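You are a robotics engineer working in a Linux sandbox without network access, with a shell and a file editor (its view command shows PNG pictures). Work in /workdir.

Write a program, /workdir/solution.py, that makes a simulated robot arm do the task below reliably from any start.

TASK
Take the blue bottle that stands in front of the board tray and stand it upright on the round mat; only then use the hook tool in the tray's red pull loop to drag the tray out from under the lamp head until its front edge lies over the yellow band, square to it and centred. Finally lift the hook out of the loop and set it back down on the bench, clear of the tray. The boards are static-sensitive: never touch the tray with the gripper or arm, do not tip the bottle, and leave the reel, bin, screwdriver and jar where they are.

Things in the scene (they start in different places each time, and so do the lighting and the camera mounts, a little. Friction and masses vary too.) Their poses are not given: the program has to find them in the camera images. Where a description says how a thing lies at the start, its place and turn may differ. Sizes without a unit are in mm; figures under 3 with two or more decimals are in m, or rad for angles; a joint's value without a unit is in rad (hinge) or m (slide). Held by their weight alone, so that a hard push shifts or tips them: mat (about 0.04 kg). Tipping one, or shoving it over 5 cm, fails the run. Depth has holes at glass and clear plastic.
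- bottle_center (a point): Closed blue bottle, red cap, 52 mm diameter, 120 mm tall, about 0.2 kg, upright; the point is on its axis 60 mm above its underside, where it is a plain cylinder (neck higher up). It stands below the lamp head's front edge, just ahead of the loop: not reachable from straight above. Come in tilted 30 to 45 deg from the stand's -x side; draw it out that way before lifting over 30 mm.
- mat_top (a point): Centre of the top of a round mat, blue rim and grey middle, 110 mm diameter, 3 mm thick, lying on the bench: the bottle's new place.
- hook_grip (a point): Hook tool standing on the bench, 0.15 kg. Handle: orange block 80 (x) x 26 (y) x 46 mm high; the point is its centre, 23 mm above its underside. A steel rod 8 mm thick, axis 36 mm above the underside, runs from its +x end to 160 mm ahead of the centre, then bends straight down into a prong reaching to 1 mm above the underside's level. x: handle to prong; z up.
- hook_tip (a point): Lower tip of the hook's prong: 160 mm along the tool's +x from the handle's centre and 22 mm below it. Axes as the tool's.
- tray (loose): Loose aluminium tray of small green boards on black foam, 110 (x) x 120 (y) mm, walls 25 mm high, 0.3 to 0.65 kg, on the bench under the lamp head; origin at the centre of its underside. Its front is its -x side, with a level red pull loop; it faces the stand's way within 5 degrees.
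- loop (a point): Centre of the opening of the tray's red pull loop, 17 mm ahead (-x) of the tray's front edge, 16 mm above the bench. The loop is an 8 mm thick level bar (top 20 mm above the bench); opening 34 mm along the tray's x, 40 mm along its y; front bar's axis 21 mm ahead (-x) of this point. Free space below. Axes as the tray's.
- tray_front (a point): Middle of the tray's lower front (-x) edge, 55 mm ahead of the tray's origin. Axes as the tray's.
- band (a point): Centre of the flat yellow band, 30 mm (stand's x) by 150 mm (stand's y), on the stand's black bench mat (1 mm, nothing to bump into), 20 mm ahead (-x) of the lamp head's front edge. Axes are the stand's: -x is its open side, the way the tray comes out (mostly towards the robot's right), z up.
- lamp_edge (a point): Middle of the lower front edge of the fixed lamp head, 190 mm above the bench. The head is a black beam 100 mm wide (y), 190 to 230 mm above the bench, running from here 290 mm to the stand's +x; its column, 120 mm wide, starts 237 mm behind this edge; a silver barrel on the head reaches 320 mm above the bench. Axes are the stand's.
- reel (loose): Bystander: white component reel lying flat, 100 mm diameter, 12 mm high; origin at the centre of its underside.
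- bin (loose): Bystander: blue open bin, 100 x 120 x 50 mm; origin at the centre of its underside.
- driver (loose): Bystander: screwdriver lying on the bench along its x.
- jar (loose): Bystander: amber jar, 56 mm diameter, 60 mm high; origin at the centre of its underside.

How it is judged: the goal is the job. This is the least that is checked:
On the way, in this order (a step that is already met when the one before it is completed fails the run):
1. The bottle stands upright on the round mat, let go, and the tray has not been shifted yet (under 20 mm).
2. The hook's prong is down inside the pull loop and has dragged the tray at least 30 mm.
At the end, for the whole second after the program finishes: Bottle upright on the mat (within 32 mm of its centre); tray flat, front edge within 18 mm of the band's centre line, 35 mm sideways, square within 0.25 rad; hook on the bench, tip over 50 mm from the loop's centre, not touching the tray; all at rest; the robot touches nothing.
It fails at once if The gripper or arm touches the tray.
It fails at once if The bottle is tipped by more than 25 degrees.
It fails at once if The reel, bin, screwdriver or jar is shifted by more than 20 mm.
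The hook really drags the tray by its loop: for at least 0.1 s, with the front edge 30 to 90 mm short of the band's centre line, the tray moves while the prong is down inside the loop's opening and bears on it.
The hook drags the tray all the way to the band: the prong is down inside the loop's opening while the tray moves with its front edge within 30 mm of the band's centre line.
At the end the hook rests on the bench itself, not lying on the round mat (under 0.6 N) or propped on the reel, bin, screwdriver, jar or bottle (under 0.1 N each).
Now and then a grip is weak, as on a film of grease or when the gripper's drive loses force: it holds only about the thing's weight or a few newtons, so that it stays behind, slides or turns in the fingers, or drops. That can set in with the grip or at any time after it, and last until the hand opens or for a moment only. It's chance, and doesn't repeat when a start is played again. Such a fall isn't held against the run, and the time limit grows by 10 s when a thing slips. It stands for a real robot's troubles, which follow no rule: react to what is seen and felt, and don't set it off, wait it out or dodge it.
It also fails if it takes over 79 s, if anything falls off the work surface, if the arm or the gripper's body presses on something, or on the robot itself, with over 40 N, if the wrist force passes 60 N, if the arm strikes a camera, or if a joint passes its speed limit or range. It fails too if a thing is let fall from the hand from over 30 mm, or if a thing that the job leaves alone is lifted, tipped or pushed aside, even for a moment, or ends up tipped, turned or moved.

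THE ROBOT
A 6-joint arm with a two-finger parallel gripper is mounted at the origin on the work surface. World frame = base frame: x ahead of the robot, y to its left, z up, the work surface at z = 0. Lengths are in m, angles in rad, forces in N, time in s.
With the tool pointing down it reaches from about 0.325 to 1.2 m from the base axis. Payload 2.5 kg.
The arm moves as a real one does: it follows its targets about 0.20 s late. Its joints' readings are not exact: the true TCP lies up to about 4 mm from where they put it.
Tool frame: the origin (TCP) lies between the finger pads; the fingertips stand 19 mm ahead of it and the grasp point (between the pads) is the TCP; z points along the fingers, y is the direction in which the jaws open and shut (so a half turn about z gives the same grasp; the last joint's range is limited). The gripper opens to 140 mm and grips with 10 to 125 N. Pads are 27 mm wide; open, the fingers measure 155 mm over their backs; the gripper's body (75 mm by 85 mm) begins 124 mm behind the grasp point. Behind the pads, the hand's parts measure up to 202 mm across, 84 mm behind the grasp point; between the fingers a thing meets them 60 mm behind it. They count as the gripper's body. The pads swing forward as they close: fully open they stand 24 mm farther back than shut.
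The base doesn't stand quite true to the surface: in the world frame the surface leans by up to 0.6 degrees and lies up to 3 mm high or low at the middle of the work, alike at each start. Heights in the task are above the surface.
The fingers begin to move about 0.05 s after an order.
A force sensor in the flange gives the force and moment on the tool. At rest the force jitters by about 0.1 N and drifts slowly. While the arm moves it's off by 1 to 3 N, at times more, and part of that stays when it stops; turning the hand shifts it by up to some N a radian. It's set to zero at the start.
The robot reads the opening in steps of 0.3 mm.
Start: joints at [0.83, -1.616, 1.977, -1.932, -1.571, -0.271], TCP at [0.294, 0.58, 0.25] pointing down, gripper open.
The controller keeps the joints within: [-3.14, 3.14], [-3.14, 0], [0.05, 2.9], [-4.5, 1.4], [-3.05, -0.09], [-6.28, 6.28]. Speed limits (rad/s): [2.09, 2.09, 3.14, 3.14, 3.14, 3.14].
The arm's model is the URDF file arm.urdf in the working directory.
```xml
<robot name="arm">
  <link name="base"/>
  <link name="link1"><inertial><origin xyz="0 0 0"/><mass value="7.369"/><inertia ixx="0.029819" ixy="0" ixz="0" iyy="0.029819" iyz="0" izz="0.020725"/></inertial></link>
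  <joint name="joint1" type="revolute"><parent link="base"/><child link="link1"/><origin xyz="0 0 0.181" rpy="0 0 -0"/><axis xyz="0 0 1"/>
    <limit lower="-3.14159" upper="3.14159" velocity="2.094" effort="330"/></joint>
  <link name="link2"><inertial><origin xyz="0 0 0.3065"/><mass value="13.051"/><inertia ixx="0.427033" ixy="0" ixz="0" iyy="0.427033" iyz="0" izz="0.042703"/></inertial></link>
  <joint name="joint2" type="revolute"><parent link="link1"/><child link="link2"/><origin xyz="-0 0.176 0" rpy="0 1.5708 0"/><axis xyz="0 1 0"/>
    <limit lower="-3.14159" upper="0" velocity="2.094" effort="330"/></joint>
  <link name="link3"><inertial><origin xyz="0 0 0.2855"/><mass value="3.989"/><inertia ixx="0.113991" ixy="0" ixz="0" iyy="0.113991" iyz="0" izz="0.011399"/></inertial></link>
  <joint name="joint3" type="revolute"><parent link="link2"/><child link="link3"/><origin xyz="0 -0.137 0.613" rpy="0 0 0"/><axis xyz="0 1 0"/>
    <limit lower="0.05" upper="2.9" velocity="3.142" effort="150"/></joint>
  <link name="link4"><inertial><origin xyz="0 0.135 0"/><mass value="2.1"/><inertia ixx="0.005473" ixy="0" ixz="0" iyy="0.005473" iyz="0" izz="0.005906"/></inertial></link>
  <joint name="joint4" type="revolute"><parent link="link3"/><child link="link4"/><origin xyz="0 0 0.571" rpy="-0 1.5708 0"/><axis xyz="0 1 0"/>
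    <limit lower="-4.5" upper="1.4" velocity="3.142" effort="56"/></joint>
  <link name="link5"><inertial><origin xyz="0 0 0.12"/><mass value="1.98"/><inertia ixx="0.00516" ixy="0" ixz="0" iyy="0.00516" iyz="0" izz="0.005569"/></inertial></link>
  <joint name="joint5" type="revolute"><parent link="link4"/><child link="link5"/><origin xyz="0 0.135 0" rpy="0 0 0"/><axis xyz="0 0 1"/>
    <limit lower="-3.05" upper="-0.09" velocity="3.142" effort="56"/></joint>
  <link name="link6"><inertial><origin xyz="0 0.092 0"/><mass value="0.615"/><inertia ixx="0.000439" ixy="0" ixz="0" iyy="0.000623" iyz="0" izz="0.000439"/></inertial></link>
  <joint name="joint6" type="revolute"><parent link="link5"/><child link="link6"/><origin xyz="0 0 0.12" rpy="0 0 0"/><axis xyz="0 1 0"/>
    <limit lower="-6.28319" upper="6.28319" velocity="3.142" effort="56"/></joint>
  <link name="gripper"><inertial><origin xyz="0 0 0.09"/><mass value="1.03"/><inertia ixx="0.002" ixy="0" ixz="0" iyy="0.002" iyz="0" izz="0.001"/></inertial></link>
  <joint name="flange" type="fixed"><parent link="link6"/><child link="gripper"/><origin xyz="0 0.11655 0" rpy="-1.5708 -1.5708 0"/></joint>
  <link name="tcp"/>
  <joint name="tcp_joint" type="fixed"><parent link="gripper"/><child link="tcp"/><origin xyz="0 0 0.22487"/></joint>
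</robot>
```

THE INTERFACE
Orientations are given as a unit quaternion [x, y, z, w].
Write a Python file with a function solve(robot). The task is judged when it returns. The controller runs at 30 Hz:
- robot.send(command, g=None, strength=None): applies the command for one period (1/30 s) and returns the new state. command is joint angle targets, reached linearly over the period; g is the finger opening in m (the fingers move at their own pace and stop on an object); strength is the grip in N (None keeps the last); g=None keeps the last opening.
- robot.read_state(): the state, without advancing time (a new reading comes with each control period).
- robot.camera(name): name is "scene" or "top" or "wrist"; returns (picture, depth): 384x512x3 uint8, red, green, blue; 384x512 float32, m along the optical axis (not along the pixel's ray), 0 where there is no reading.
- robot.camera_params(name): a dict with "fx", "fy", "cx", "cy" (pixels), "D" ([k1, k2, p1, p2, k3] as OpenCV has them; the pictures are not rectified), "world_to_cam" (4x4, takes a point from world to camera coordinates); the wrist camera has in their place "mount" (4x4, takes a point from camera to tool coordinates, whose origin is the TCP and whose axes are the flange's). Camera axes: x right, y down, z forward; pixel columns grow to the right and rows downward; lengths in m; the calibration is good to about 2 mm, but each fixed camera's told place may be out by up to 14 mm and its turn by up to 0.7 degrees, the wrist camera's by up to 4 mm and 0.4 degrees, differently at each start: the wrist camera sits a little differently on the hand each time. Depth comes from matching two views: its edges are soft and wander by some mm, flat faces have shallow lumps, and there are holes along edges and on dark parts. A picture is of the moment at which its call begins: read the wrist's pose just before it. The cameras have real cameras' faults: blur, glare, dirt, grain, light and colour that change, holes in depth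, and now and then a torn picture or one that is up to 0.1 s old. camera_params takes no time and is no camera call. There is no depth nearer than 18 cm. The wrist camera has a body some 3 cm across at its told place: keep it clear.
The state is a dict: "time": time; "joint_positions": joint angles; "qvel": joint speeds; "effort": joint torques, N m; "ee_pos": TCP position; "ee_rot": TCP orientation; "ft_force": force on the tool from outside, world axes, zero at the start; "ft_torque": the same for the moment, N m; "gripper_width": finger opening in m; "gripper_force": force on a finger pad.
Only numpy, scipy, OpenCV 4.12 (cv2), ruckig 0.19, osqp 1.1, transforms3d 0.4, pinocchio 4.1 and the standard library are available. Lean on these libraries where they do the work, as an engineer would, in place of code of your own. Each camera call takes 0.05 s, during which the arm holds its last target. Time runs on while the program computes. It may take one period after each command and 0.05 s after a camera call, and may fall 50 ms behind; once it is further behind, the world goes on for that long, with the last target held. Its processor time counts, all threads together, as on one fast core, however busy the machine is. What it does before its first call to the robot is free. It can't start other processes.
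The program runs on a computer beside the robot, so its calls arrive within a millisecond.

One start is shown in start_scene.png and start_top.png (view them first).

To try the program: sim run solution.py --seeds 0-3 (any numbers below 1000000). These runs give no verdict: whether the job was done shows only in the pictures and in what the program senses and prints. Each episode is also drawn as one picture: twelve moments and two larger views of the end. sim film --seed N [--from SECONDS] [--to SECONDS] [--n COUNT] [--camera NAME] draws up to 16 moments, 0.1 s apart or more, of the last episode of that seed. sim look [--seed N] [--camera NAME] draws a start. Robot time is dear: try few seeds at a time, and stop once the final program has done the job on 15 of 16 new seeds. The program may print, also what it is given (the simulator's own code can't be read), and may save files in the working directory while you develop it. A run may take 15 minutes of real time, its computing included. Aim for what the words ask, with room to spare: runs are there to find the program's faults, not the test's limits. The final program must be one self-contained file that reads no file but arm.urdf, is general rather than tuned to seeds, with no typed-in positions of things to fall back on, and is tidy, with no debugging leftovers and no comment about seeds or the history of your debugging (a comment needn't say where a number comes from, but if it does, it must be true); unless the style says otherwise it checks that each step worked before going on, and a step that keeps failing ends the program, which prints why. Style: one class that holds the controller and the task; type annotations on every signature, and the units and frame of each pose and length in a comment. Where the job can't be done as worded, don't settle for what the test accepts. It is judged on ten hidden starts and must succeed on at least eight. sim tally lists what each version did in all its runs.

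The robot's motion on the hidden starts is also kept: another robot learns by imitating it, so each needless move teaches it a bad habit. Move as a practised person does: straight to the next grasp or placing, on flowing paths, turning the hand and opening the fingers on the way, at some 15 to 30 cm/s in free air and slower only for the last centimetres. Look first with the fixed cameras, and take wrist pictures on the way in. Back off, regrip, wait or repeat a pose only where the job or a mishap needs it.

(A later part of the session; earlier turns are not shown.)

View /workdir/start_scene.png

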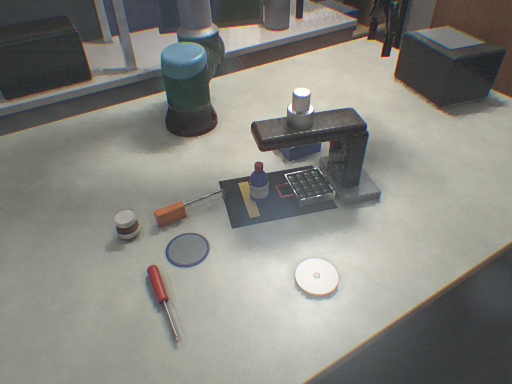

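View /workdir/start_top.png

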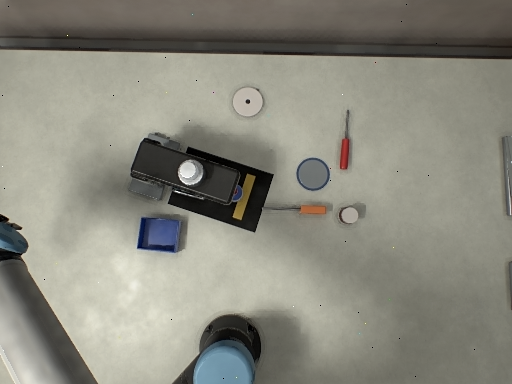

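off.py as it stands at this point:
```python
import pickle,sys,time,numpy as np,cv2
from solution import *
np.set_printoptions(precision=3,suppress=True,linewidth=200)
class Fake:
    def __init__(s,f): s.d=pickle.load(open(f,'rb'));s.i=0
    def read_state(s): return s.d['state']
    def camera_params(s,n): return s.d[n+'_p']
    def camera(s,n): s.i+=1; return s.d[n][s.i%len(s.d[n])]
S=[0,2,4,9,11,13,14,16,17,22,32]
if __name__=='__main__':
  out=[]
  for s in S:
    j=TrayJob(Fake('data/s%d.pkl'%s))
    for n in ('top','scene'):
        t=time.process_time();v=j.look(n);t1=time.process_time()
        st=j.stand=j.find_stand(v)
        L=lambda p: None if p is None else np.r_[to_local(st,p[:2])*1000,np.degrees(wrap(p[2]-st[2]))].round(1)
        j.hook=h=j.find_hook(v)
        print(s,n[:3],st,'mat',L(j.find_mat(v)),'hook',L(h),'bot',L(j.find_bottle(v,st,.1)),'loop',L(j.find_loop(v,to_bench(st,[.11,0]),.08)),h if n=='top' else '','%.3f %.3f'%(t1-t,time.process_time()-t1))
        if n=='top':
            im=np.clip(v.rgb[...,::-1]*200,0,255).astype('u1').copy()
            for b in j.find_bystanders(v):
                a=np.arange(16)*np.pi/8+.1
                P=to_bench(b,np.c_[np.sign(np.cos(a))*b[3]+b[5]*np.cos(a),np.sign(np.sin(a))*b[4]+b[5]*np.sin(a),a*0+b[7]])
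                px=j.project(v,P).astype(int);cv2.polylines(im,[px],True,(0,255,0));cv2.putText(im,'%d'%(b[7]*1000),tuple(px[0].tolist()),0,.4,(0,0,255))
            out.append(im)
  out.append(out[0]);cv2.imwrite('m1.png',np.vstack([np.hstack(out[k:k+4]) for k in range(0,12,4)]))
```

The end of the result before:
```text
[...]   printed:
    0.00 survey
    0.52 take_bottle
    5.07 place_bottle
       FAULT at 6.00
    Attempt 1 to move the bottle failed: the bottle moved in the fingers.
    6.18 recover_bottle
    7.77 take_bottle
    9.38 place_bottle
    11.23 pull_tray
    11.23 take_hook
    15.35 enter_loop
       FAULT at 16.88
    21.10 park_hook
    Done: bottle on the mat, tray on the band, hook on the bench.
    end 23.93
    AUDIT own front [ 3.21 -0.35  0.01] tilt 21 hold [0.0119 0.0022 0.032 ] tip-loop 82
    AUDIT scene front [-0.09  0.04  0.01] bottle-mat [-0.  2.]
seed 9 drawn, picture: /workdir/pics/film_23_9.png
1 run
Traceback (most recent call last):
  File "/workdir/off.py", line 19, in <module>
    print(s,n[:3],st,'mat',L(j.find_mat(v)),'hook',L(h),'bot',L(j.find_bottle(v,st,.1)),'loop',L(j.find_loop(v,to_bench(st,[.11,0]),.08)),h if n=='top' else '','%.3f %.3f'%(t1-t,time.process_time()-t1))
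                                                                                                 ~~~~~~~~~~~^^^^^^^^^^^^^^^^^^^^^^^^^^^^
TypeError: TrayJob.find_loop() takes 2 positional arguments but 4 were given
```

```bash
cd /workdir; sed -i 's/j.find_loop(v,to_bench(st,\[.11,0\]),.08)/j.find_loop(v)/' off.py; python3 off.py | grep -E "(mat|hook|bot) None|sce.*loop None" | cut -c1-170; awk 'length>100{print FILENAME": "FNR}' solution.py; sed -n 1,560p solution.py
```

```bash
cd /workdir; sed -n '561,$p' solution.py
```

```text
0 sce [0.525 0.074 1.068] mat [-166.1 -215.9  -61.2] hook [-262.3  -90.2   56. ] bot [ 29.4  13.7 -61.2] loop None  0.009 0.143
11 top [0.493 0.059 1.062] mat None hook [-292.3  -28.7  -93.3] bot [ 33.3   1.7 -60.8] loop None [ 0.376 -0.21  -0.567] 0.006 0.114
solution.py: 333
solution.py: 467
solution.py: 869
solution.py: 936
solution.py: 977
solution.py: 1009
solution.py: 1048
"""Stand the bottle on the mat, drag the tray to the band with the hook, set the hook down.

Units are m, rad, s and N throughout. Frames:
  bench  the robot's base frame, levelled so that the bench top is z = 0
  tool   origin at the TCP, z along the fingers, y across the jaws, camera on the +x side
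  stand, hook, loop  origin on the bench below the band's, handle's or opening's centre
Array layouts:
  place     [x, y, yaw] of a thing on the bench, bench frame
  pose      [x, y, z, yaw, tilt] of the TCP, bench frame; the fingers point down, raised by
            tilt towards the heading yaw
  waypoint  a pose followed by the speed limit there (m/s); a path is rows of them
  solid     [x, y, yaw, half x, half y, rounding radius, bottom z, top z], bench frame
  sphere    [x, y, z, radius]
"""
from functools import partial
from itertools import product
from types import SimpleNamespace as View
from typing import Any, Callable, Iterable, Iterator, Sequence

import cv2
import numpy as np
import pinocchio as pin
from scipy.ndimage import uniform_filter1d
from scipy.optimize import least_squares
from scipy.spatial.transform import Rotation

Array = np.ndarray

PERIOD = 1 / 30  # s
CAMERA_TIME = 0.05  # s
LOOK_GAP = 0.12  # s of motion between wrist views
FAST, CARRY, NEAR, DRAG, SLOW, TOUCH, FEEL = 0.28, 0.19, 0.15, 0.10, 0.06, 0.015, 0.010  # m/s
FEEL_HEIGHT = 0.025  # m, from where a slipping load is lowered by feel
ACCELERATION = 0.7  # m/s^2
POSE_SCALE = np.array([1, 1, 1, 0.18, 0.25])  # m of path per m or rad of each pose entry
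MARGIN = 0.025  # m, clearance that routes aim for
BLOCKED = 12.0  # m, length plus crowding above which a route counts as blocked
FORCE_LIMIT, LANDING_FORCE = 30.0, 5.0  # N, at the wrist
BOTTLE_STRENGTH, HOOK_STRENGTH = 35.0, 70.0  # N, of the grip
ATTEMPTS = 5

YELLOW, ORANGE, RED, BLUE = (53, 19), (22, 14), (0, 17), (222, 30)  # hue and tolerance, degrees

# Lengths in m; heights are above the thing's underside, lifts above the bench.
BOTTLE_RADIUS = 0.026
BOTTLE_GRIP_HEIGHT = 0.057
BOTTLE_OPENING = 0.085
BOTTLE_LIFT = 0.020
MAT_RADIUS, MAT_HEIGHT = 0.055, 0.003
MAT_RIM = 0.052  # radius of the middle of the blue rim
HANDLE_WIDTH, HANDLE_HEIGHT = 0.026, 0.046
HOOK_REACH = 0.160  # handle's centre to prong
HOOK_GRIP = np.array([0.010, 0, 0.030])  # where the TCP goes, hook frame
HOOK_OPENING = 0.056
HOOK_LIFT, HOOK_DRAG_LIFT = 0.034, 0.005
LOOP_TO_FRONT = 0.017  # opening's centre to the tray's front edge
LOOP_SLACK = 0.013  # opening's centre to the prong's axis when it bears on the front bar
TRAY_LEVER = 0.085  # prong on the front bar to the tray's centre
TRAY_TRAIL = 0.110  # prong on the front bar to the point about which the dragged tray swings

BOTTLE_TILT = np.radians(42)
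HOOK_TILTS = np.radians(np.arange(26, 7, -2))  # best first

# Corners of convex shapes, m, each in its own frame.
BAND_CORNERS = np.array(list(product((-0.015, 0.015), (-0.075, 0.075), (0.001,))))
HANDLE_CORNERS = np.array(list(product((-0.04, 0.04), (-0.013, 0.013), (0, 0.046))))
LOOP_CORNERS = np.array(list(product((-0.022, 0.020), (-0.027, 0.027), (0.014, 0.018))))

# Spheres that cover the carried things, m, each in its own frame.
BOTTLE_SPHERES = np.array(
    [(0.019 * np.cos(a), 0.019 * np.sin(a), 0.007, 0.008) for a in np.arange(8) * np.pi / 4]
    + [(0, 0, 0.03, 0.027), (0, 0, 0.065, 0.027), (0, 0, 0.108, 0.015)])
HOOK_SPHERES = np.array(
    [(x, 0, z, 0.015) for x in (-0.028, 0, 0.028) for z in (0.014, 0.033)]
    + [(x, 0, 0.036, 0.006) for x in np.linspace(0.06, HOOK_REACH, 6)]
    + [(HOOK_REACH, 0, z, 0.005) for z in (0.006, 0.02)])


def wrap(angle: float) -> float:
    """The same angle within [-pi, pi)."""
    return (angle + np.pi) % (2 * np.pi) - np.pi


def to_bench(place: Array, points: Any) -> Array:
    """Points (xy, further columns kept) from a thing's frame into the bench frame."""
    out = np.array(points, float)
    c, s = np.cos(place[2]), np.sin(place[2])
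    out[..., :2] = out[..., :2] @ np.array([[c, s], [-s, c]]) + place[:2]
    return out


def to_local(place: Array, points: Array) -> Array:
    """Points (xy, further columns kept) from the bench frame into a thing's frame."""
    out = np.array(points, float)
    c, s = np.cos(place[2]), np.sin(place[2])
    out[..., :2] = (out[..., :2] - place[:2]) @ np.array([[c, -s], [s, c]])
    return out


def tool_axes(pose: Array) -> Array:
    """Rotation matrices, tool to bench, of one pose or of rows of poses."""
    angles = np.stack([pose[..., 3], -pose[..., 4], np.full_like(pose[..., 3], np.pi)], -1)
    return Rotation.from_euler("ZYX", angles).as_matrix()


def waypoint(pose: Array, speed: float, back: float = 0.0, up: float = 0.0) -> Array:
    """A waypoint at a pose drawn back along the fingers and raised (m)."""
    heading = np.array([np.cos(pose[3]), np.sin(pose[3])])
    return np.r_[pose[:2] - back * np.sin(pose[4]) * heading,
                 pose[2] + back * np.cos(pose[4]) + up, pose[3:5], speed]


def descent(goal: Array, height: float, by_feel: bool = False) -> list[Array]:
    """Waypoints down to a pose from a height (m); by feel if the load may land at any moment."""
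    speed, stretch = (FEEL, min(0.9 * height, FEEL_HEIGHT)) if by_feel else (TOUCH, 0.002)
    return [waypoint(goal, NEAR, up=height), waypoint(goal, speed, up=stretch),
            waypoint(goal, speed)]


def rings(radii: Sequence[float], count: int) -> Array:
    """Offsets (m, xy): none, then count of them around each radius."""
    angles = np.arange(count) * 2 * np.pi / count
    return np.array([(0, 0)] + [(r * np.cos(a), r * np.sin(a)) for r in radii for a in angles])


def arc_length(path: Array) -> Array:
    """Distance (m, turning included) from a path's start to each of its rows."""
    return np.r_[0, np.cumsum(np.linalg.norm(np.diff(path[:, :5], axis=0) * POSE_SCALE, axis=1))]


def interpolate(at: Any, knots: Array, rows: Array) -> Array:
    """Linear interpolation between rows."""
    return np.stack([np.interp(at, knots, column) for column in rows.T], -1)


def rounded(waypoints: Sequence[Array], step: float) -> Array:
    """The path along waypoints with its corners rounded, sampled about every step (m)."""
    points = np.array(waypoints)
    legs = np.diff(arc_length(points)) + 1e-9
    u = np.linspace(0, 1, int(0.4 / step))[:, None]
    rows = [points[:1]]
    for i in range(1, len(points) - 1):
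        before, corner, after = points[i - 1:i + 2]
        cut = 1.5 * min(legs[i - 1], legs[i])
        rows.append(corner + (1 - u) ** 2 * min(0.5, cut / legs[i - 1]) * (before - corner)
                    + u ** 2 * min(0.5, cut / legs[i]) * (after - corner))
    path = np.vstack(rows + [points[-1:]])
    s = arc_length(path)
    return interpolate(np.linspace(0, s[-1], int(s[-1] / step) + 4), s, path)


def solid(place: Array, x: Sequence[float], half_y: float, z: Sequence[float]) -> Array:
    """The solid of a box spanning x, +-half_y and z (m) in a thing's frame."""
    return np.r_[to_bench(place, [np.mean(x), 0]), place[2], (x[1] - x[0]) / 2, half_y, 0, z]


def cylinder(xy: Array, radius: float, height: float) -> Array:
    """The solid of a cylinder standing at xy (m, bench frame)."""
    return np.r_[xy[:2], 0, 0, 0, radius, -0.05, height]


def distances(points: Array, solids: Array) -> Array:
    """Signed distance (m) of each point (bench frame; rows) from each solid (columns)."""
    x, y, yaw, half_x, half_y, radius, bottom, top = solids.T
    dx, dy, z = points[:, :1] - x, points[:, 1:2] - y, points[:, 2:3]
    a = abs(dx * np.cos(yaw) + dy * np.sin(yaw)) - half_x
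    b = abs(dy * np.cos(yaw) - dx * np.sin(yaw)) - half_y

    def join(p: Array, q: Array) -> Array:
        return (np.sqrt(np.maximum(p, 0) ** 2 + np.maximum(q, 0) ** 2)
                + np.minimum(np.maximum(p, q), 0))

    return join(join(a, b) - radius, np.maximum(bottom - z, z - top))


def fit_circle(points: Array, radius: float, guess: Array) -> Array:
    """The place (yaw 0) of a circle of known radius (m) through most of the points (bench xy)."""
    points = points[::len(points) // 300 + 1].astype(float)

    def misfit(centre: Array) -> Array:
        return np.linalg.norm(points - centre, axis=1) - radius

    return np.r_[least_squares(misfit, guess, loss="cauchy", f_scale=0.002, max_nfev=15).x, 0]


def first_seen(name: str, places: Iterable[Array | None]) -> Array:
    """The first of several tries at a thing's place that found it."""
    for place in places:
        if place is not None:
            return place
    raise RuntimeError(f"the {name} is not seen")


class TrayJob:
    """Perception, route choice, arm control and the task's steps."""

    def __init__(self, robot: Any) -> None:
        cv2.setNumThreads(1)
        self.model = pin.buildModelFromUrdf("arm.urdf")
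        self.data = self.model.createData()
        self.tcp = self.model.getFrameId("tcp")
        self.robot = robot
        self.state = robot.read_state()
        self.cameras = {name: self.camera_model(name) for name in ("top", "scene", "wrist")}
        self.joints = np.array(self.state["joint_positions"])  # rad, last target
        self.level = np.eye(3)  # rotation, base frame to bench frame
        self.floors: list[float] = []  # m, bench top in the levelled base frame, by wrist view
        self.floor = 0.0  # m, their running median, eased in for the arm's targets
        self.pose = np.zeros(5)  # last target
        self.shift = np.zeros(5)  # correction of the running path's poses, from wrist views
        self.opening = self.state["gripper_width"]  # m, last order
        self.strength = BOTTLE_STRENGTH  # N, last order
        self.held_width: float | None = None  # m, the jaws' opening on the thing in hand
        self.gripped = View()  # wrist view of the bottle as it was gripped
        self.hook_hold = np.zeros(4)  # the TCP in the hook frame (m), and the hand's tilt to it
        self.stand, self.bottle, self.mat, self.hook, self.loop = np.zeros((5, 3))  # places
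        self.stand_sightings: list[Array] = []  # places, from wrist views
        self.mat_sightings: list[Array] = []  # places, since the mat could last have moved
        self.loop_sightings: list[Array] = []  # places, since the tray last moved
        self.bystanders: list[Array] = []  # solids

    # ---------------------------------------------------------------- cameras

    def camera_model(self, name: str) -> dict:
        """A camera's parameters, with its matrix and each pixel's ray (camera frame, z = 1)."""
        camera = dict(self.robot.camera_params(name))
        camera["offset"] = np.zeros(2)  # m, bench frame: correction of a fixed camera's place
        camera["K"] = np.array([[camera["fx"], 0, camera["cx"]],
                                [0, camera["fy"], camera["cy"]], [0, 0, 1]])
        pixels = np.dstack(np.meshgrid(np.arange(512), np.arange(384))).astype(np.float32)
        rays = cv2.undistortPoints(pixels.reshape(-1, 1, 2), camera["K"], np.array(camera["D"]))
        camera["rays"] = np.dstack([rays.reshape(384, 512, 2), np.ones((384, 512), np.float32)])
        return camera

    def tool_frame(self) -> Array:
        """4x4, tool frame to levelled base frame, as the joints read now."""
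        self.state = self.robot.read_state()
        frame = np.eye(4)
        frame[:3, :3] = self.level @ Rotation.from_quat(self.state["ee_rot"]).as_matrix()
        frame[:3, 3] = self.level @ self.state["ee_pos"]
        return frame

    def look(self, name: str) -> View:
        """Take a view: white-balanced colour, and a point (bench frame) for each pixel.

        The bench seen in the view sets its heights, and a fixed camera's lean as well.
        A fixed camera's view is the median of three pictures.
        """
        camera = self.cameras[name]
        tool = self.tool_frame()
        if name == "wrist":
            frame = tool @ camera["mount"]
            picture, depth = self.robot.camera(name)
        else:
            frame = np.linalg.inv(camera["world_to_cam"])
            shots = [self.robot.camera(name) for _ in range(3)]
            picture, depth = (np.maximum(np.minimum(a, b), np.minimum(np.maximum(a, b), c))
                              for a, b, c in zip(*shots))
        depth = cv2.medianBlur(depth, 3)
        cloud = camera["rays"] * cv2.merge([depth] * 3)

        sample = cloud[::6, ::6].reshape(-1, 3) @ frame[:3, :3].T + frame[:3, 3]
        usable = ((depth[::6, ::6].ravel() > 0) & (abs(sample[:, 2]) < 0.05)
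                  & (sample[:, 0] > 0.1) & (np.hypot(sample[:, 0], sample[:, 1]) < 0.95))
        if usable.sum() < 100:
            raise RuntimeError(f"the {name} camera does not see the bench")
        sample, colours = sample[usable], picture[::6, ::6].reshape(-1, 3)[usable]
        centre, normal = np.median(sample, 0), np.array([0.0, 0.0, 1.0])
        for tolerance in (0.012, 0.007, 0.005):
            flat = sample[abs((sample - centre) @ normal) < tolerance]
            centre, normal = flat.mean(0), np.linalg.eigh(np.cov(flat.T))[1][:, 0]
        normal = normal * np.sign(normal[2])
        if name == "wrist":
            self.floors.append(centre[2])
        else:
            turn = Rotation.from_rotvec(np.cross(normal, [0, 0, 1])).as_matrix()
            frame[:3, :3] = turn @ frame[:3, :3]
            frame[:3, 3] = centre + turn @ (frame[:3, 3] - centre) + [*camera["offset"], 0]
        frame[2, 3] -= centre[2]
        hand = self.pose_of(tool, centre[2])

        brightness = colours.sum(1)
        white = np.median(colours[brightness >= np.median(brightness)], 0) + 1
        rgb = cv2.transform(cv2.GaussianBlur(picture, (3, 3), 0).astype(np.float32),
                            np.diag(1 / white))
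        hue, saturation, value = cv2.split(cv2.cvtColor(rgb, cv2.COLOR_RGB2HSV))
        return View(camera=camera, frame=frame, hand=hand, normal=normal,
                    depth=depth, valid=depth > 0, points=cv2.transform(cloud, frame[:3]),
                    rgb=rgb, hue=hue, chroma=saturation * value)

    @staticmethod
    def project(view: View, points: Array) -> Array:
        """Pixels at which points (bench frame) appear."""
        local = (points - view.frame[:3, 3]) @ view.frame[:3, :3]
        return cv2.projectPoints(local, np.zeros(3), np.zeros(3), view.camera["K"],
                                 np.array(view.camera["D"]))[0][:, 0]

    @staticmethod
    def region(view: View, heights: Sequence[float], around: Array | None = None,
               radius: float = 0.0) -> Array:
        """Mask of pixels between two heights (m), near a place or else within the arm's reach."""
        x, y, z = cv2.split(view.points)
        mask = view.valid & (z > heights[0]) & (z < heights[1])
        if around is None:
            return mask & (x > 0.15) & (abs(y) < 0.65) & (x * x + y * y < 1.0)
        return mask & ((x - float(around[0])) ** 2 + (y - float(around[1])) ** 2 < radius ** 2)

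    @staticmethod
    def blue(view: View) -> Array:
        """Mask of the blue pixels."""
        return (abs(view.hue - BLUE[0]) < BLUE[1]) & (view.chroma > 0.13)

    @staticmethod
    def patches(view: View, colour: Sequence[float], region: Array, size: float) -> Iterator[Array]:
        """Masks, at several thresholds, of the thing that shows a colour most in a region.

        Pieces count as one thing if they lie within size (m) of its most coloured spot.
        """
        hue_error = abs(view.hue - colour[0])
        score = view.chroma * (np.minimum(hue_error, 360 - hue_error) < colour[1])
        _, peak, _, (u, v) = cv2.minMaxLoc(np.minimum(cv2.blur(score, (3, 3)), score) * region)
        if peak < 0.08:
            return
        for share in (0.35, 0.2, 0.55):
            strong = score > share * peak
            count, labels = cv2.connectedComponents(strong.astype(np.uint8))
            inside = strong & region
            near = np.linalg.norm(view.points[inside] - view.points[v, u], axis=1) < size
            areas = np.bincount(labels[inside][near], minlength=count)
            yield (areas > 0.12 * areas.max())[labels]

    def fit_outline(self, view: View, mask: Array, corners: Array, guess: Array) -> Array:
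        """The place where a convex shape's outline best matches a mask's hull, and the misfit (m)."""
        angles = np.arange(32) * np.pi / 16
        directions = np.array([np.cos(angles), np.sin(angles)])
        extent = (cv2.convexHull(cv2.findNonZero(mask.astype(np.uint8)))[:, 0] @ directions).max(0)

        def misfit(trial: Array) -> Array:
            outline = self.project(view, to_bench(trial, corners)) @ directions
            return outline.max(0) + trial[3] - extent  # pixels; trial[3] absorbs blur

        fit = least_squares(misfit, np.r_[guess, 0], loss="soft_l1",
                            x_scale=[0.002, 0.002, 0.05, 1], max_nfev=15, ftol=1e-3)
        pixel = np.linalg.norm(view.frame[:3, 3] - [*fit.x[:2], 0]) / view.camera["fx"]  # m
        return np.r_[fit.x[:3], (np.mean(abs(fit.fun)) + 0.3 * abs(fit.x[3])) * pixel]

    def locate(self, view: View, colour: Sequence[float], region: Array, corners: Array,
               yaw: float | None = None) -> Array | None:
        """The place of a coloured convex shape; without a rough yaw, up to a half turn."""
        best, least = None, 0.0035  # m
        for mask in self.patches(view, colour, region, np.linalg.norm(np.ptp(corners, 0))):
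            xy = view.points[mask & view.valid][:, :2]
            if len(xy) < 12 or mask[[0, -1]].any() or mask[:, [0, -1]].any():
                continue
            axis = np.linalg.eigh(np.cov(xy.T))[1][:, 1 - np.argmax(np.ptp(corners[:, :2], 0))]
            guess = np.r_[np.median(xy, 0), np.arctan2(axis[1], axis[0]) if yaw is None else yaw]
            fit = self.fit_outline(view, mask, corners, guess)
            if fit[3] < least:
                best, least = fit[:3], fit[3]
            if least < 0.0012:
                break
        return best

    # ---------------------------------------------------------------- finding things

    def find_stand(self, view: View) -> Array | None:
        """The stand's place from its band; +x is the side on which the lamp head is."""
        stand = self.locate(view, YELLOW, self.region(view, (-0.008, 0.008)), BAND_CORNERS)
        if stand is None:
            return None
        head = view.points[self.region(view, (0.18, 0.25), stand, 0.3)]
        if len(head) < 50:
            return None
        stand[2] = wrap(stand[2] + np.pi * (np.median(to_local(stand, head)[:, 0]) < 0))
        return stand

    def find_mat(self, view: View) -> Array | None:
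        """The mat's place: the best match of its blue rim in a fixed camera's plan view."""
        cell, corner = 0.002, np.array([0.15, -0.65])  # m; the plan's origin in the bench frame
        plan_to_bench = np.array([[cell, 0, corner[0]], [0, cell, corner[1]], [0, 0, MAT_HEIGHT],
                                  [0, 0, 1]])
        homography = view.camera["K"] @ np.linalg.inv(view.frame)[:3] @ plan_to_bench
        red, _, blue = cv2.split(view.rgb)
        blueness = np.clip((blue - red) / (blue + red + 0.3), 0, 0.2)
        plan = cv2.warpPerspective(blueness, homography, (425, 650),
                                   flags=cv2.INTER_LINEAR | cv2.WARP_INVERSE_MAP)
        dy, dx = np.mgrid[-35:36, -35:36] * cell
        radius = np.hypot(dx, dy)
        rim = abs(radius - MAT_RIM) < 0.004
        beside = abs(abs(radius - MAT_RIM) - 0.012) < 0.004
        kernel = rim / rim.sum() - beside / beside.sum()
        quarters = [cv2.filter2D(plan, -1, kernel * np.rot90(dx > abs(dy), k)) for k in range(4)]
        match = np.sqrt(np.sqrt(np.prod(np.maximum(quarters, 0), 0)))
        _, best, _, at = cv2.minMaxLoc(match)
        rival = cv2.circle(match, at, 15, 0, -1).max()
        return np.r_[corner + cell * np.array(at), 0] if best > 1.25 * rival else None

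    def find_bottle(self, view: View, around: Array, radius: float) -> Array | None:
        """The place of the upright bottle near a place: a red cap on a blue shoulder."""
        top = self.region(view, (0.095, 0.135), around, radius)
        cap = next(self.patches(view, RED, top, BOTTLE_RADIUS), None)
        if cap is None:
            return None
        guess = np.r_[np.median(view.points[cap & top], 0)[:2], 0.0]
        if (self.blue(view) & self.region(view, (0.06, 0.105), guess, 0.035)).sum() < 10:
            return None
        bottle = self.fit_bottle(view, guess[:2])
        return guess if bottle is None else bottle

    def fit_bottle(self, view: View, guess: Array) -> Array | None:
        """The place of the bottle from its upright wall, near a guess (m, bench xy)."""
        wall = view.points[self.region(view, (0.028, 0.068), guess, 0.04)][:, :2]
        sight = (guess - view.frame[:2, 3]) / np.linalg.norm(guess - view.frame[:2, 3])
        wall = wall[(wall - guess) @ sight < -0.004]
        return fit_circle(wall, BOTTLE_RADIUS, guess) if len(wall) >= 30 else None

    def find_hook(self, view: View) -> Array | None:
        """The place of the hook standing on the bench: its handle, headed by its rod."""
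        hook = self.locate(view, ORANGE, self.region(view, (0.033, 0.055)), HANDLE_CORNERS)
        if hook is None:
            return None
        near = to_local(hook, view.points[self.region(view, (0.016, 0.046), hook, 0.165)])
        near = near[(abs(near[:, 0]) > 0.052) & (abs(near[:, 1]) < 0.006 + 0.15 * abs(near[:, 0]))]
        ends = [near[near[:, 0] * side > 0] for side in (1, -1)]
        spans = [len(np.unique(np.round(end[:, 0] / 0.008))) for end in ends]
        if abs(spans[0] - spans[1]) < 3:
            return None
        rod = ends[int(np.argmax(spans))]
        hook[2] = wrap(hook[2] + np.pi * np.argmax(spans) + np.median(rod[:, 1] / rod[:, 0]))
        return hook

    def find_hook_hold(self, view: View) -> Array | None:
        """How the hook sits in the hand (laid out as hook_hold), from the top of handle and rod."""
        near = self.region(view, (0.008, 0.3), view.hand, 0.17)
        points = to_local(view.hand[[0, 1, 3]], view.points[near]) - [0, 0, view.hand[2]]
        central = abs(points[:, 1]) < 0.009
        top = points[central & (abs(points[:, 0]) < 0.06) & (points[:, 2] > -0.022)]
        if len(top) < 300:
            return None
        line = cv2.fitLine(top[::5, ::2] * 1000, cv2.DIST_WELSCH, 0, 0.1, 0.002).ravel()
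        pitch = float(np.arctan(line[1] / line[0]))

        def side_view(rows: Array) -> Array:
            return to_local(np.array([0, 0, pitch]), rows[:, ::2])

        def front_edge() -> Array:
            x, z = side_view(top).T
            return np.array([np.percentile(x[z >= np.median(z) - 0.003], 99), np.median(z)])

        x, z = (side_view(points) - front_edge() + [0, 0.007]).T
        rod = central & (x > 0.04) & (x < 0.115) & (abs(z) < 0.007)
        sideways = 0.0
        if rod.sum() > 60:
            pitch += np.median(z[rod] / (x[rod] + 0.04))
            sideways = np.median(points[rod, 1])
        x, z = front_edge()
        return np.array([0.04 - x, -sideways, HANDLE_HEIGHT - z, view.hand[4] - pitch])

    def find_loop(self, view: View) -> Array | None:
        """The place of the pull loop, anywhere along the tray's way."""
        region = self.region(view, (0.004, 0.028), to_bench(self.stand, [0.05, 0]), 0.13)
        loop = self.locate(view, RED, region, LOOP_CORNERS, self.stand[2])
        return loop if loop is not None and abs(loop[2] - self.stand[2]) < 0.6 else None

    def track_mat(self, view: View) -> None:
        """Refine the mat's place, if a wrist view shows enough of its rim."""
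        rim = view.points[self.blue(view) & self.region(view, (-0.003, 0.007), self.mat, 0.115)][:, :2]
        if len(rim) < 150:
            return
        rim = rim[::len(rim) // 100]
        centres = self.mat[:2] + rings(np.arange(0.005, 0.055, 0.005), 32)
        on_rim = abs(np.linalg.norm(rim - centres[:, None], axis=2) - MAT_RIM) < 0.005
        best = on_rim.sum(1).argmax()
        x, y = (rim[on_rim[best]] - centres[best]).T
        if on_rim[best].mean() > 0.6 and len(np.unique(np.arctan2(y, x) // 0.3)) >= 8:
            self.mat_sightings.append(fit_circle(rim[on_rim[best]], MAT_RIM, centres[best]))
            self.mat = np.median(self.mat_sightings[-3:], 0)

    def track_stand(self, view: View) -> None:
        """Refine the places of the band and of the resting loop, if a wrist view shows them."""
        def in_sight(place: Array, corners: Array) -> bool:
            pixels = self.project(view, to_bench(place, corners))
            return bool((pixels > 0).all() and (pixels < [512, 205]).all())  # above the fingers

        if in_sight(self.loop, LOOP_CORNERS):
            loop = self.find_loop(view)
            if loop is not None:
                self.loop_sightings.append(loop)
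                self.loop = np.median(self.loop_sightings[-3:], 0)
        if in_sight(self.stand, BAND_CORNERS):
            region = self.region(view, (-0.008, 0.008), self.stand, 0.1)
            stand = self.locate(view, YELLOW, region, BAND_CORNERS, self.stand[2])
            if stand is not None:
                self.stand_sightings.append(stand)
                self.stand = np.median(self.stand_sightings[-5:], 0)

    def find_bystanders(self, view: View) -> list[Array]:
        """Solids around whatever else rises from the bench."""
        cell = 0.005  # m
        raised = self.region(view, (0.007, 0.11))
        points = view.points[raised & (cv2.blur(raised.astype(np.float32), (3, 3)) > 0.4)]
        known = np.array([solid(self.stand, (0, 0.33), 0.065, (0, 0.3))] + self.hook_solids())
        points = points[distances(points, known).min(1) > 0.012]
        cells = np.round((points[:, :2] + [0, 1]) / cell).astype(int)
        grid = np.zeros((202, 402), np.uint8)
        grid[cells[:, 0], cells[:, 1]] = 1
        labels = cv2.connectedComponents(cv2.dilate(grid, None))[1][cells[:, 0], cells[:, 1]]
        solids = []
        for label in np.flatnonzero(np.bincount(labels) >= 20):
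            part = points[labels == label]
            height = part[:, 2].max()
            if height < 0.012:
                continue
            xy = part[part[:, 2] > height - 0.022, :2] * 1000  # mm
            centre, size, degrees = cv2.minAreaRect(xy)
            middle, radius = cv2.minEnclosingCircle(xy)
            if np.pi * radius ** 2 < 1.1 * size[0] * size[1]:
                solids.append(cylinder(np.array(middle) / 1000, radius / 1000, height))
            else:
                solids.append(np.r_[np.array(centre) / 1000, np.radians(degrees),
                                    np.array(size) / 2000, 0, -0.05, height])
        return solids

    def hook_solids(self) -> list[Array]:
        """Solids of the hook where it stands."""
        return [solid(self.hook, (-0.04, 0.04), 0.013, (-0.05, 0.046)),
                solid(self.hook, (0.04, 0.164), 0.004, (-0.05, 0.040))]

    def stand_solids(self) -> list[Array]:
        """Solids of the lamp, the tray and the bystanders."""
        return self.bystanders + [
            solid(self.stand, (0.02, 0.31), 0.05, (0.19, 0.23)),
            solid(self.stand, (0.09, 0.20), 0.04, (0.23, 0.32)),
            solid(self.stand, (0.257, 0.33), 0.06, (-0.05, 0.23)),
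            solid(self.loop, (LOOP_TO_FRONT, LOOP_TO_FRONT + 0.11), 0.06, (-0.05, 0.025))]

    @staticmethod
    def bottle_solids(place: Array) -> list[Array]:
        """Solids of the bottle standing at a place."""
        return [cylinder(place, BOTTLE_RADIUS, 0.088), cylinder(place, 0.014, 0.123)]

    def mat_solids(self) -> list[Array]:
        """Solids of the mat and the bottle on it."""
        return [cylinder(self.mat, MAT_RADIUS, MAT_HEIGHT)] + self.bottle_solids(self.bottle)

    def survey(self) -> None:
        """Level the bench frame and find everything with the fixed cameras."""
        self.level = np.eye(3)
        top, scene, wrist = (self.look(name) for name in ("top", "scene", "wrist"))
        normal = (top.normal + scene.normal + 2 * wrist.normal) / 4
        self.level = Rotation.from_rotvec(np.cross(normal, [0, 0, 1])).as_matrix()
        self.floors.clear()
        self.look("wrist")
        self.floor = self.floors[0]
        self.pose = self.measured_pose()

        stands = [(view, self.find_stand(view)) for view in (top, scene)]
        stands = [(view, stand) for view, stand in stands if stand is not None]
        if not stands:
            raise RuntimeError("the yellow band is not seen")
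```

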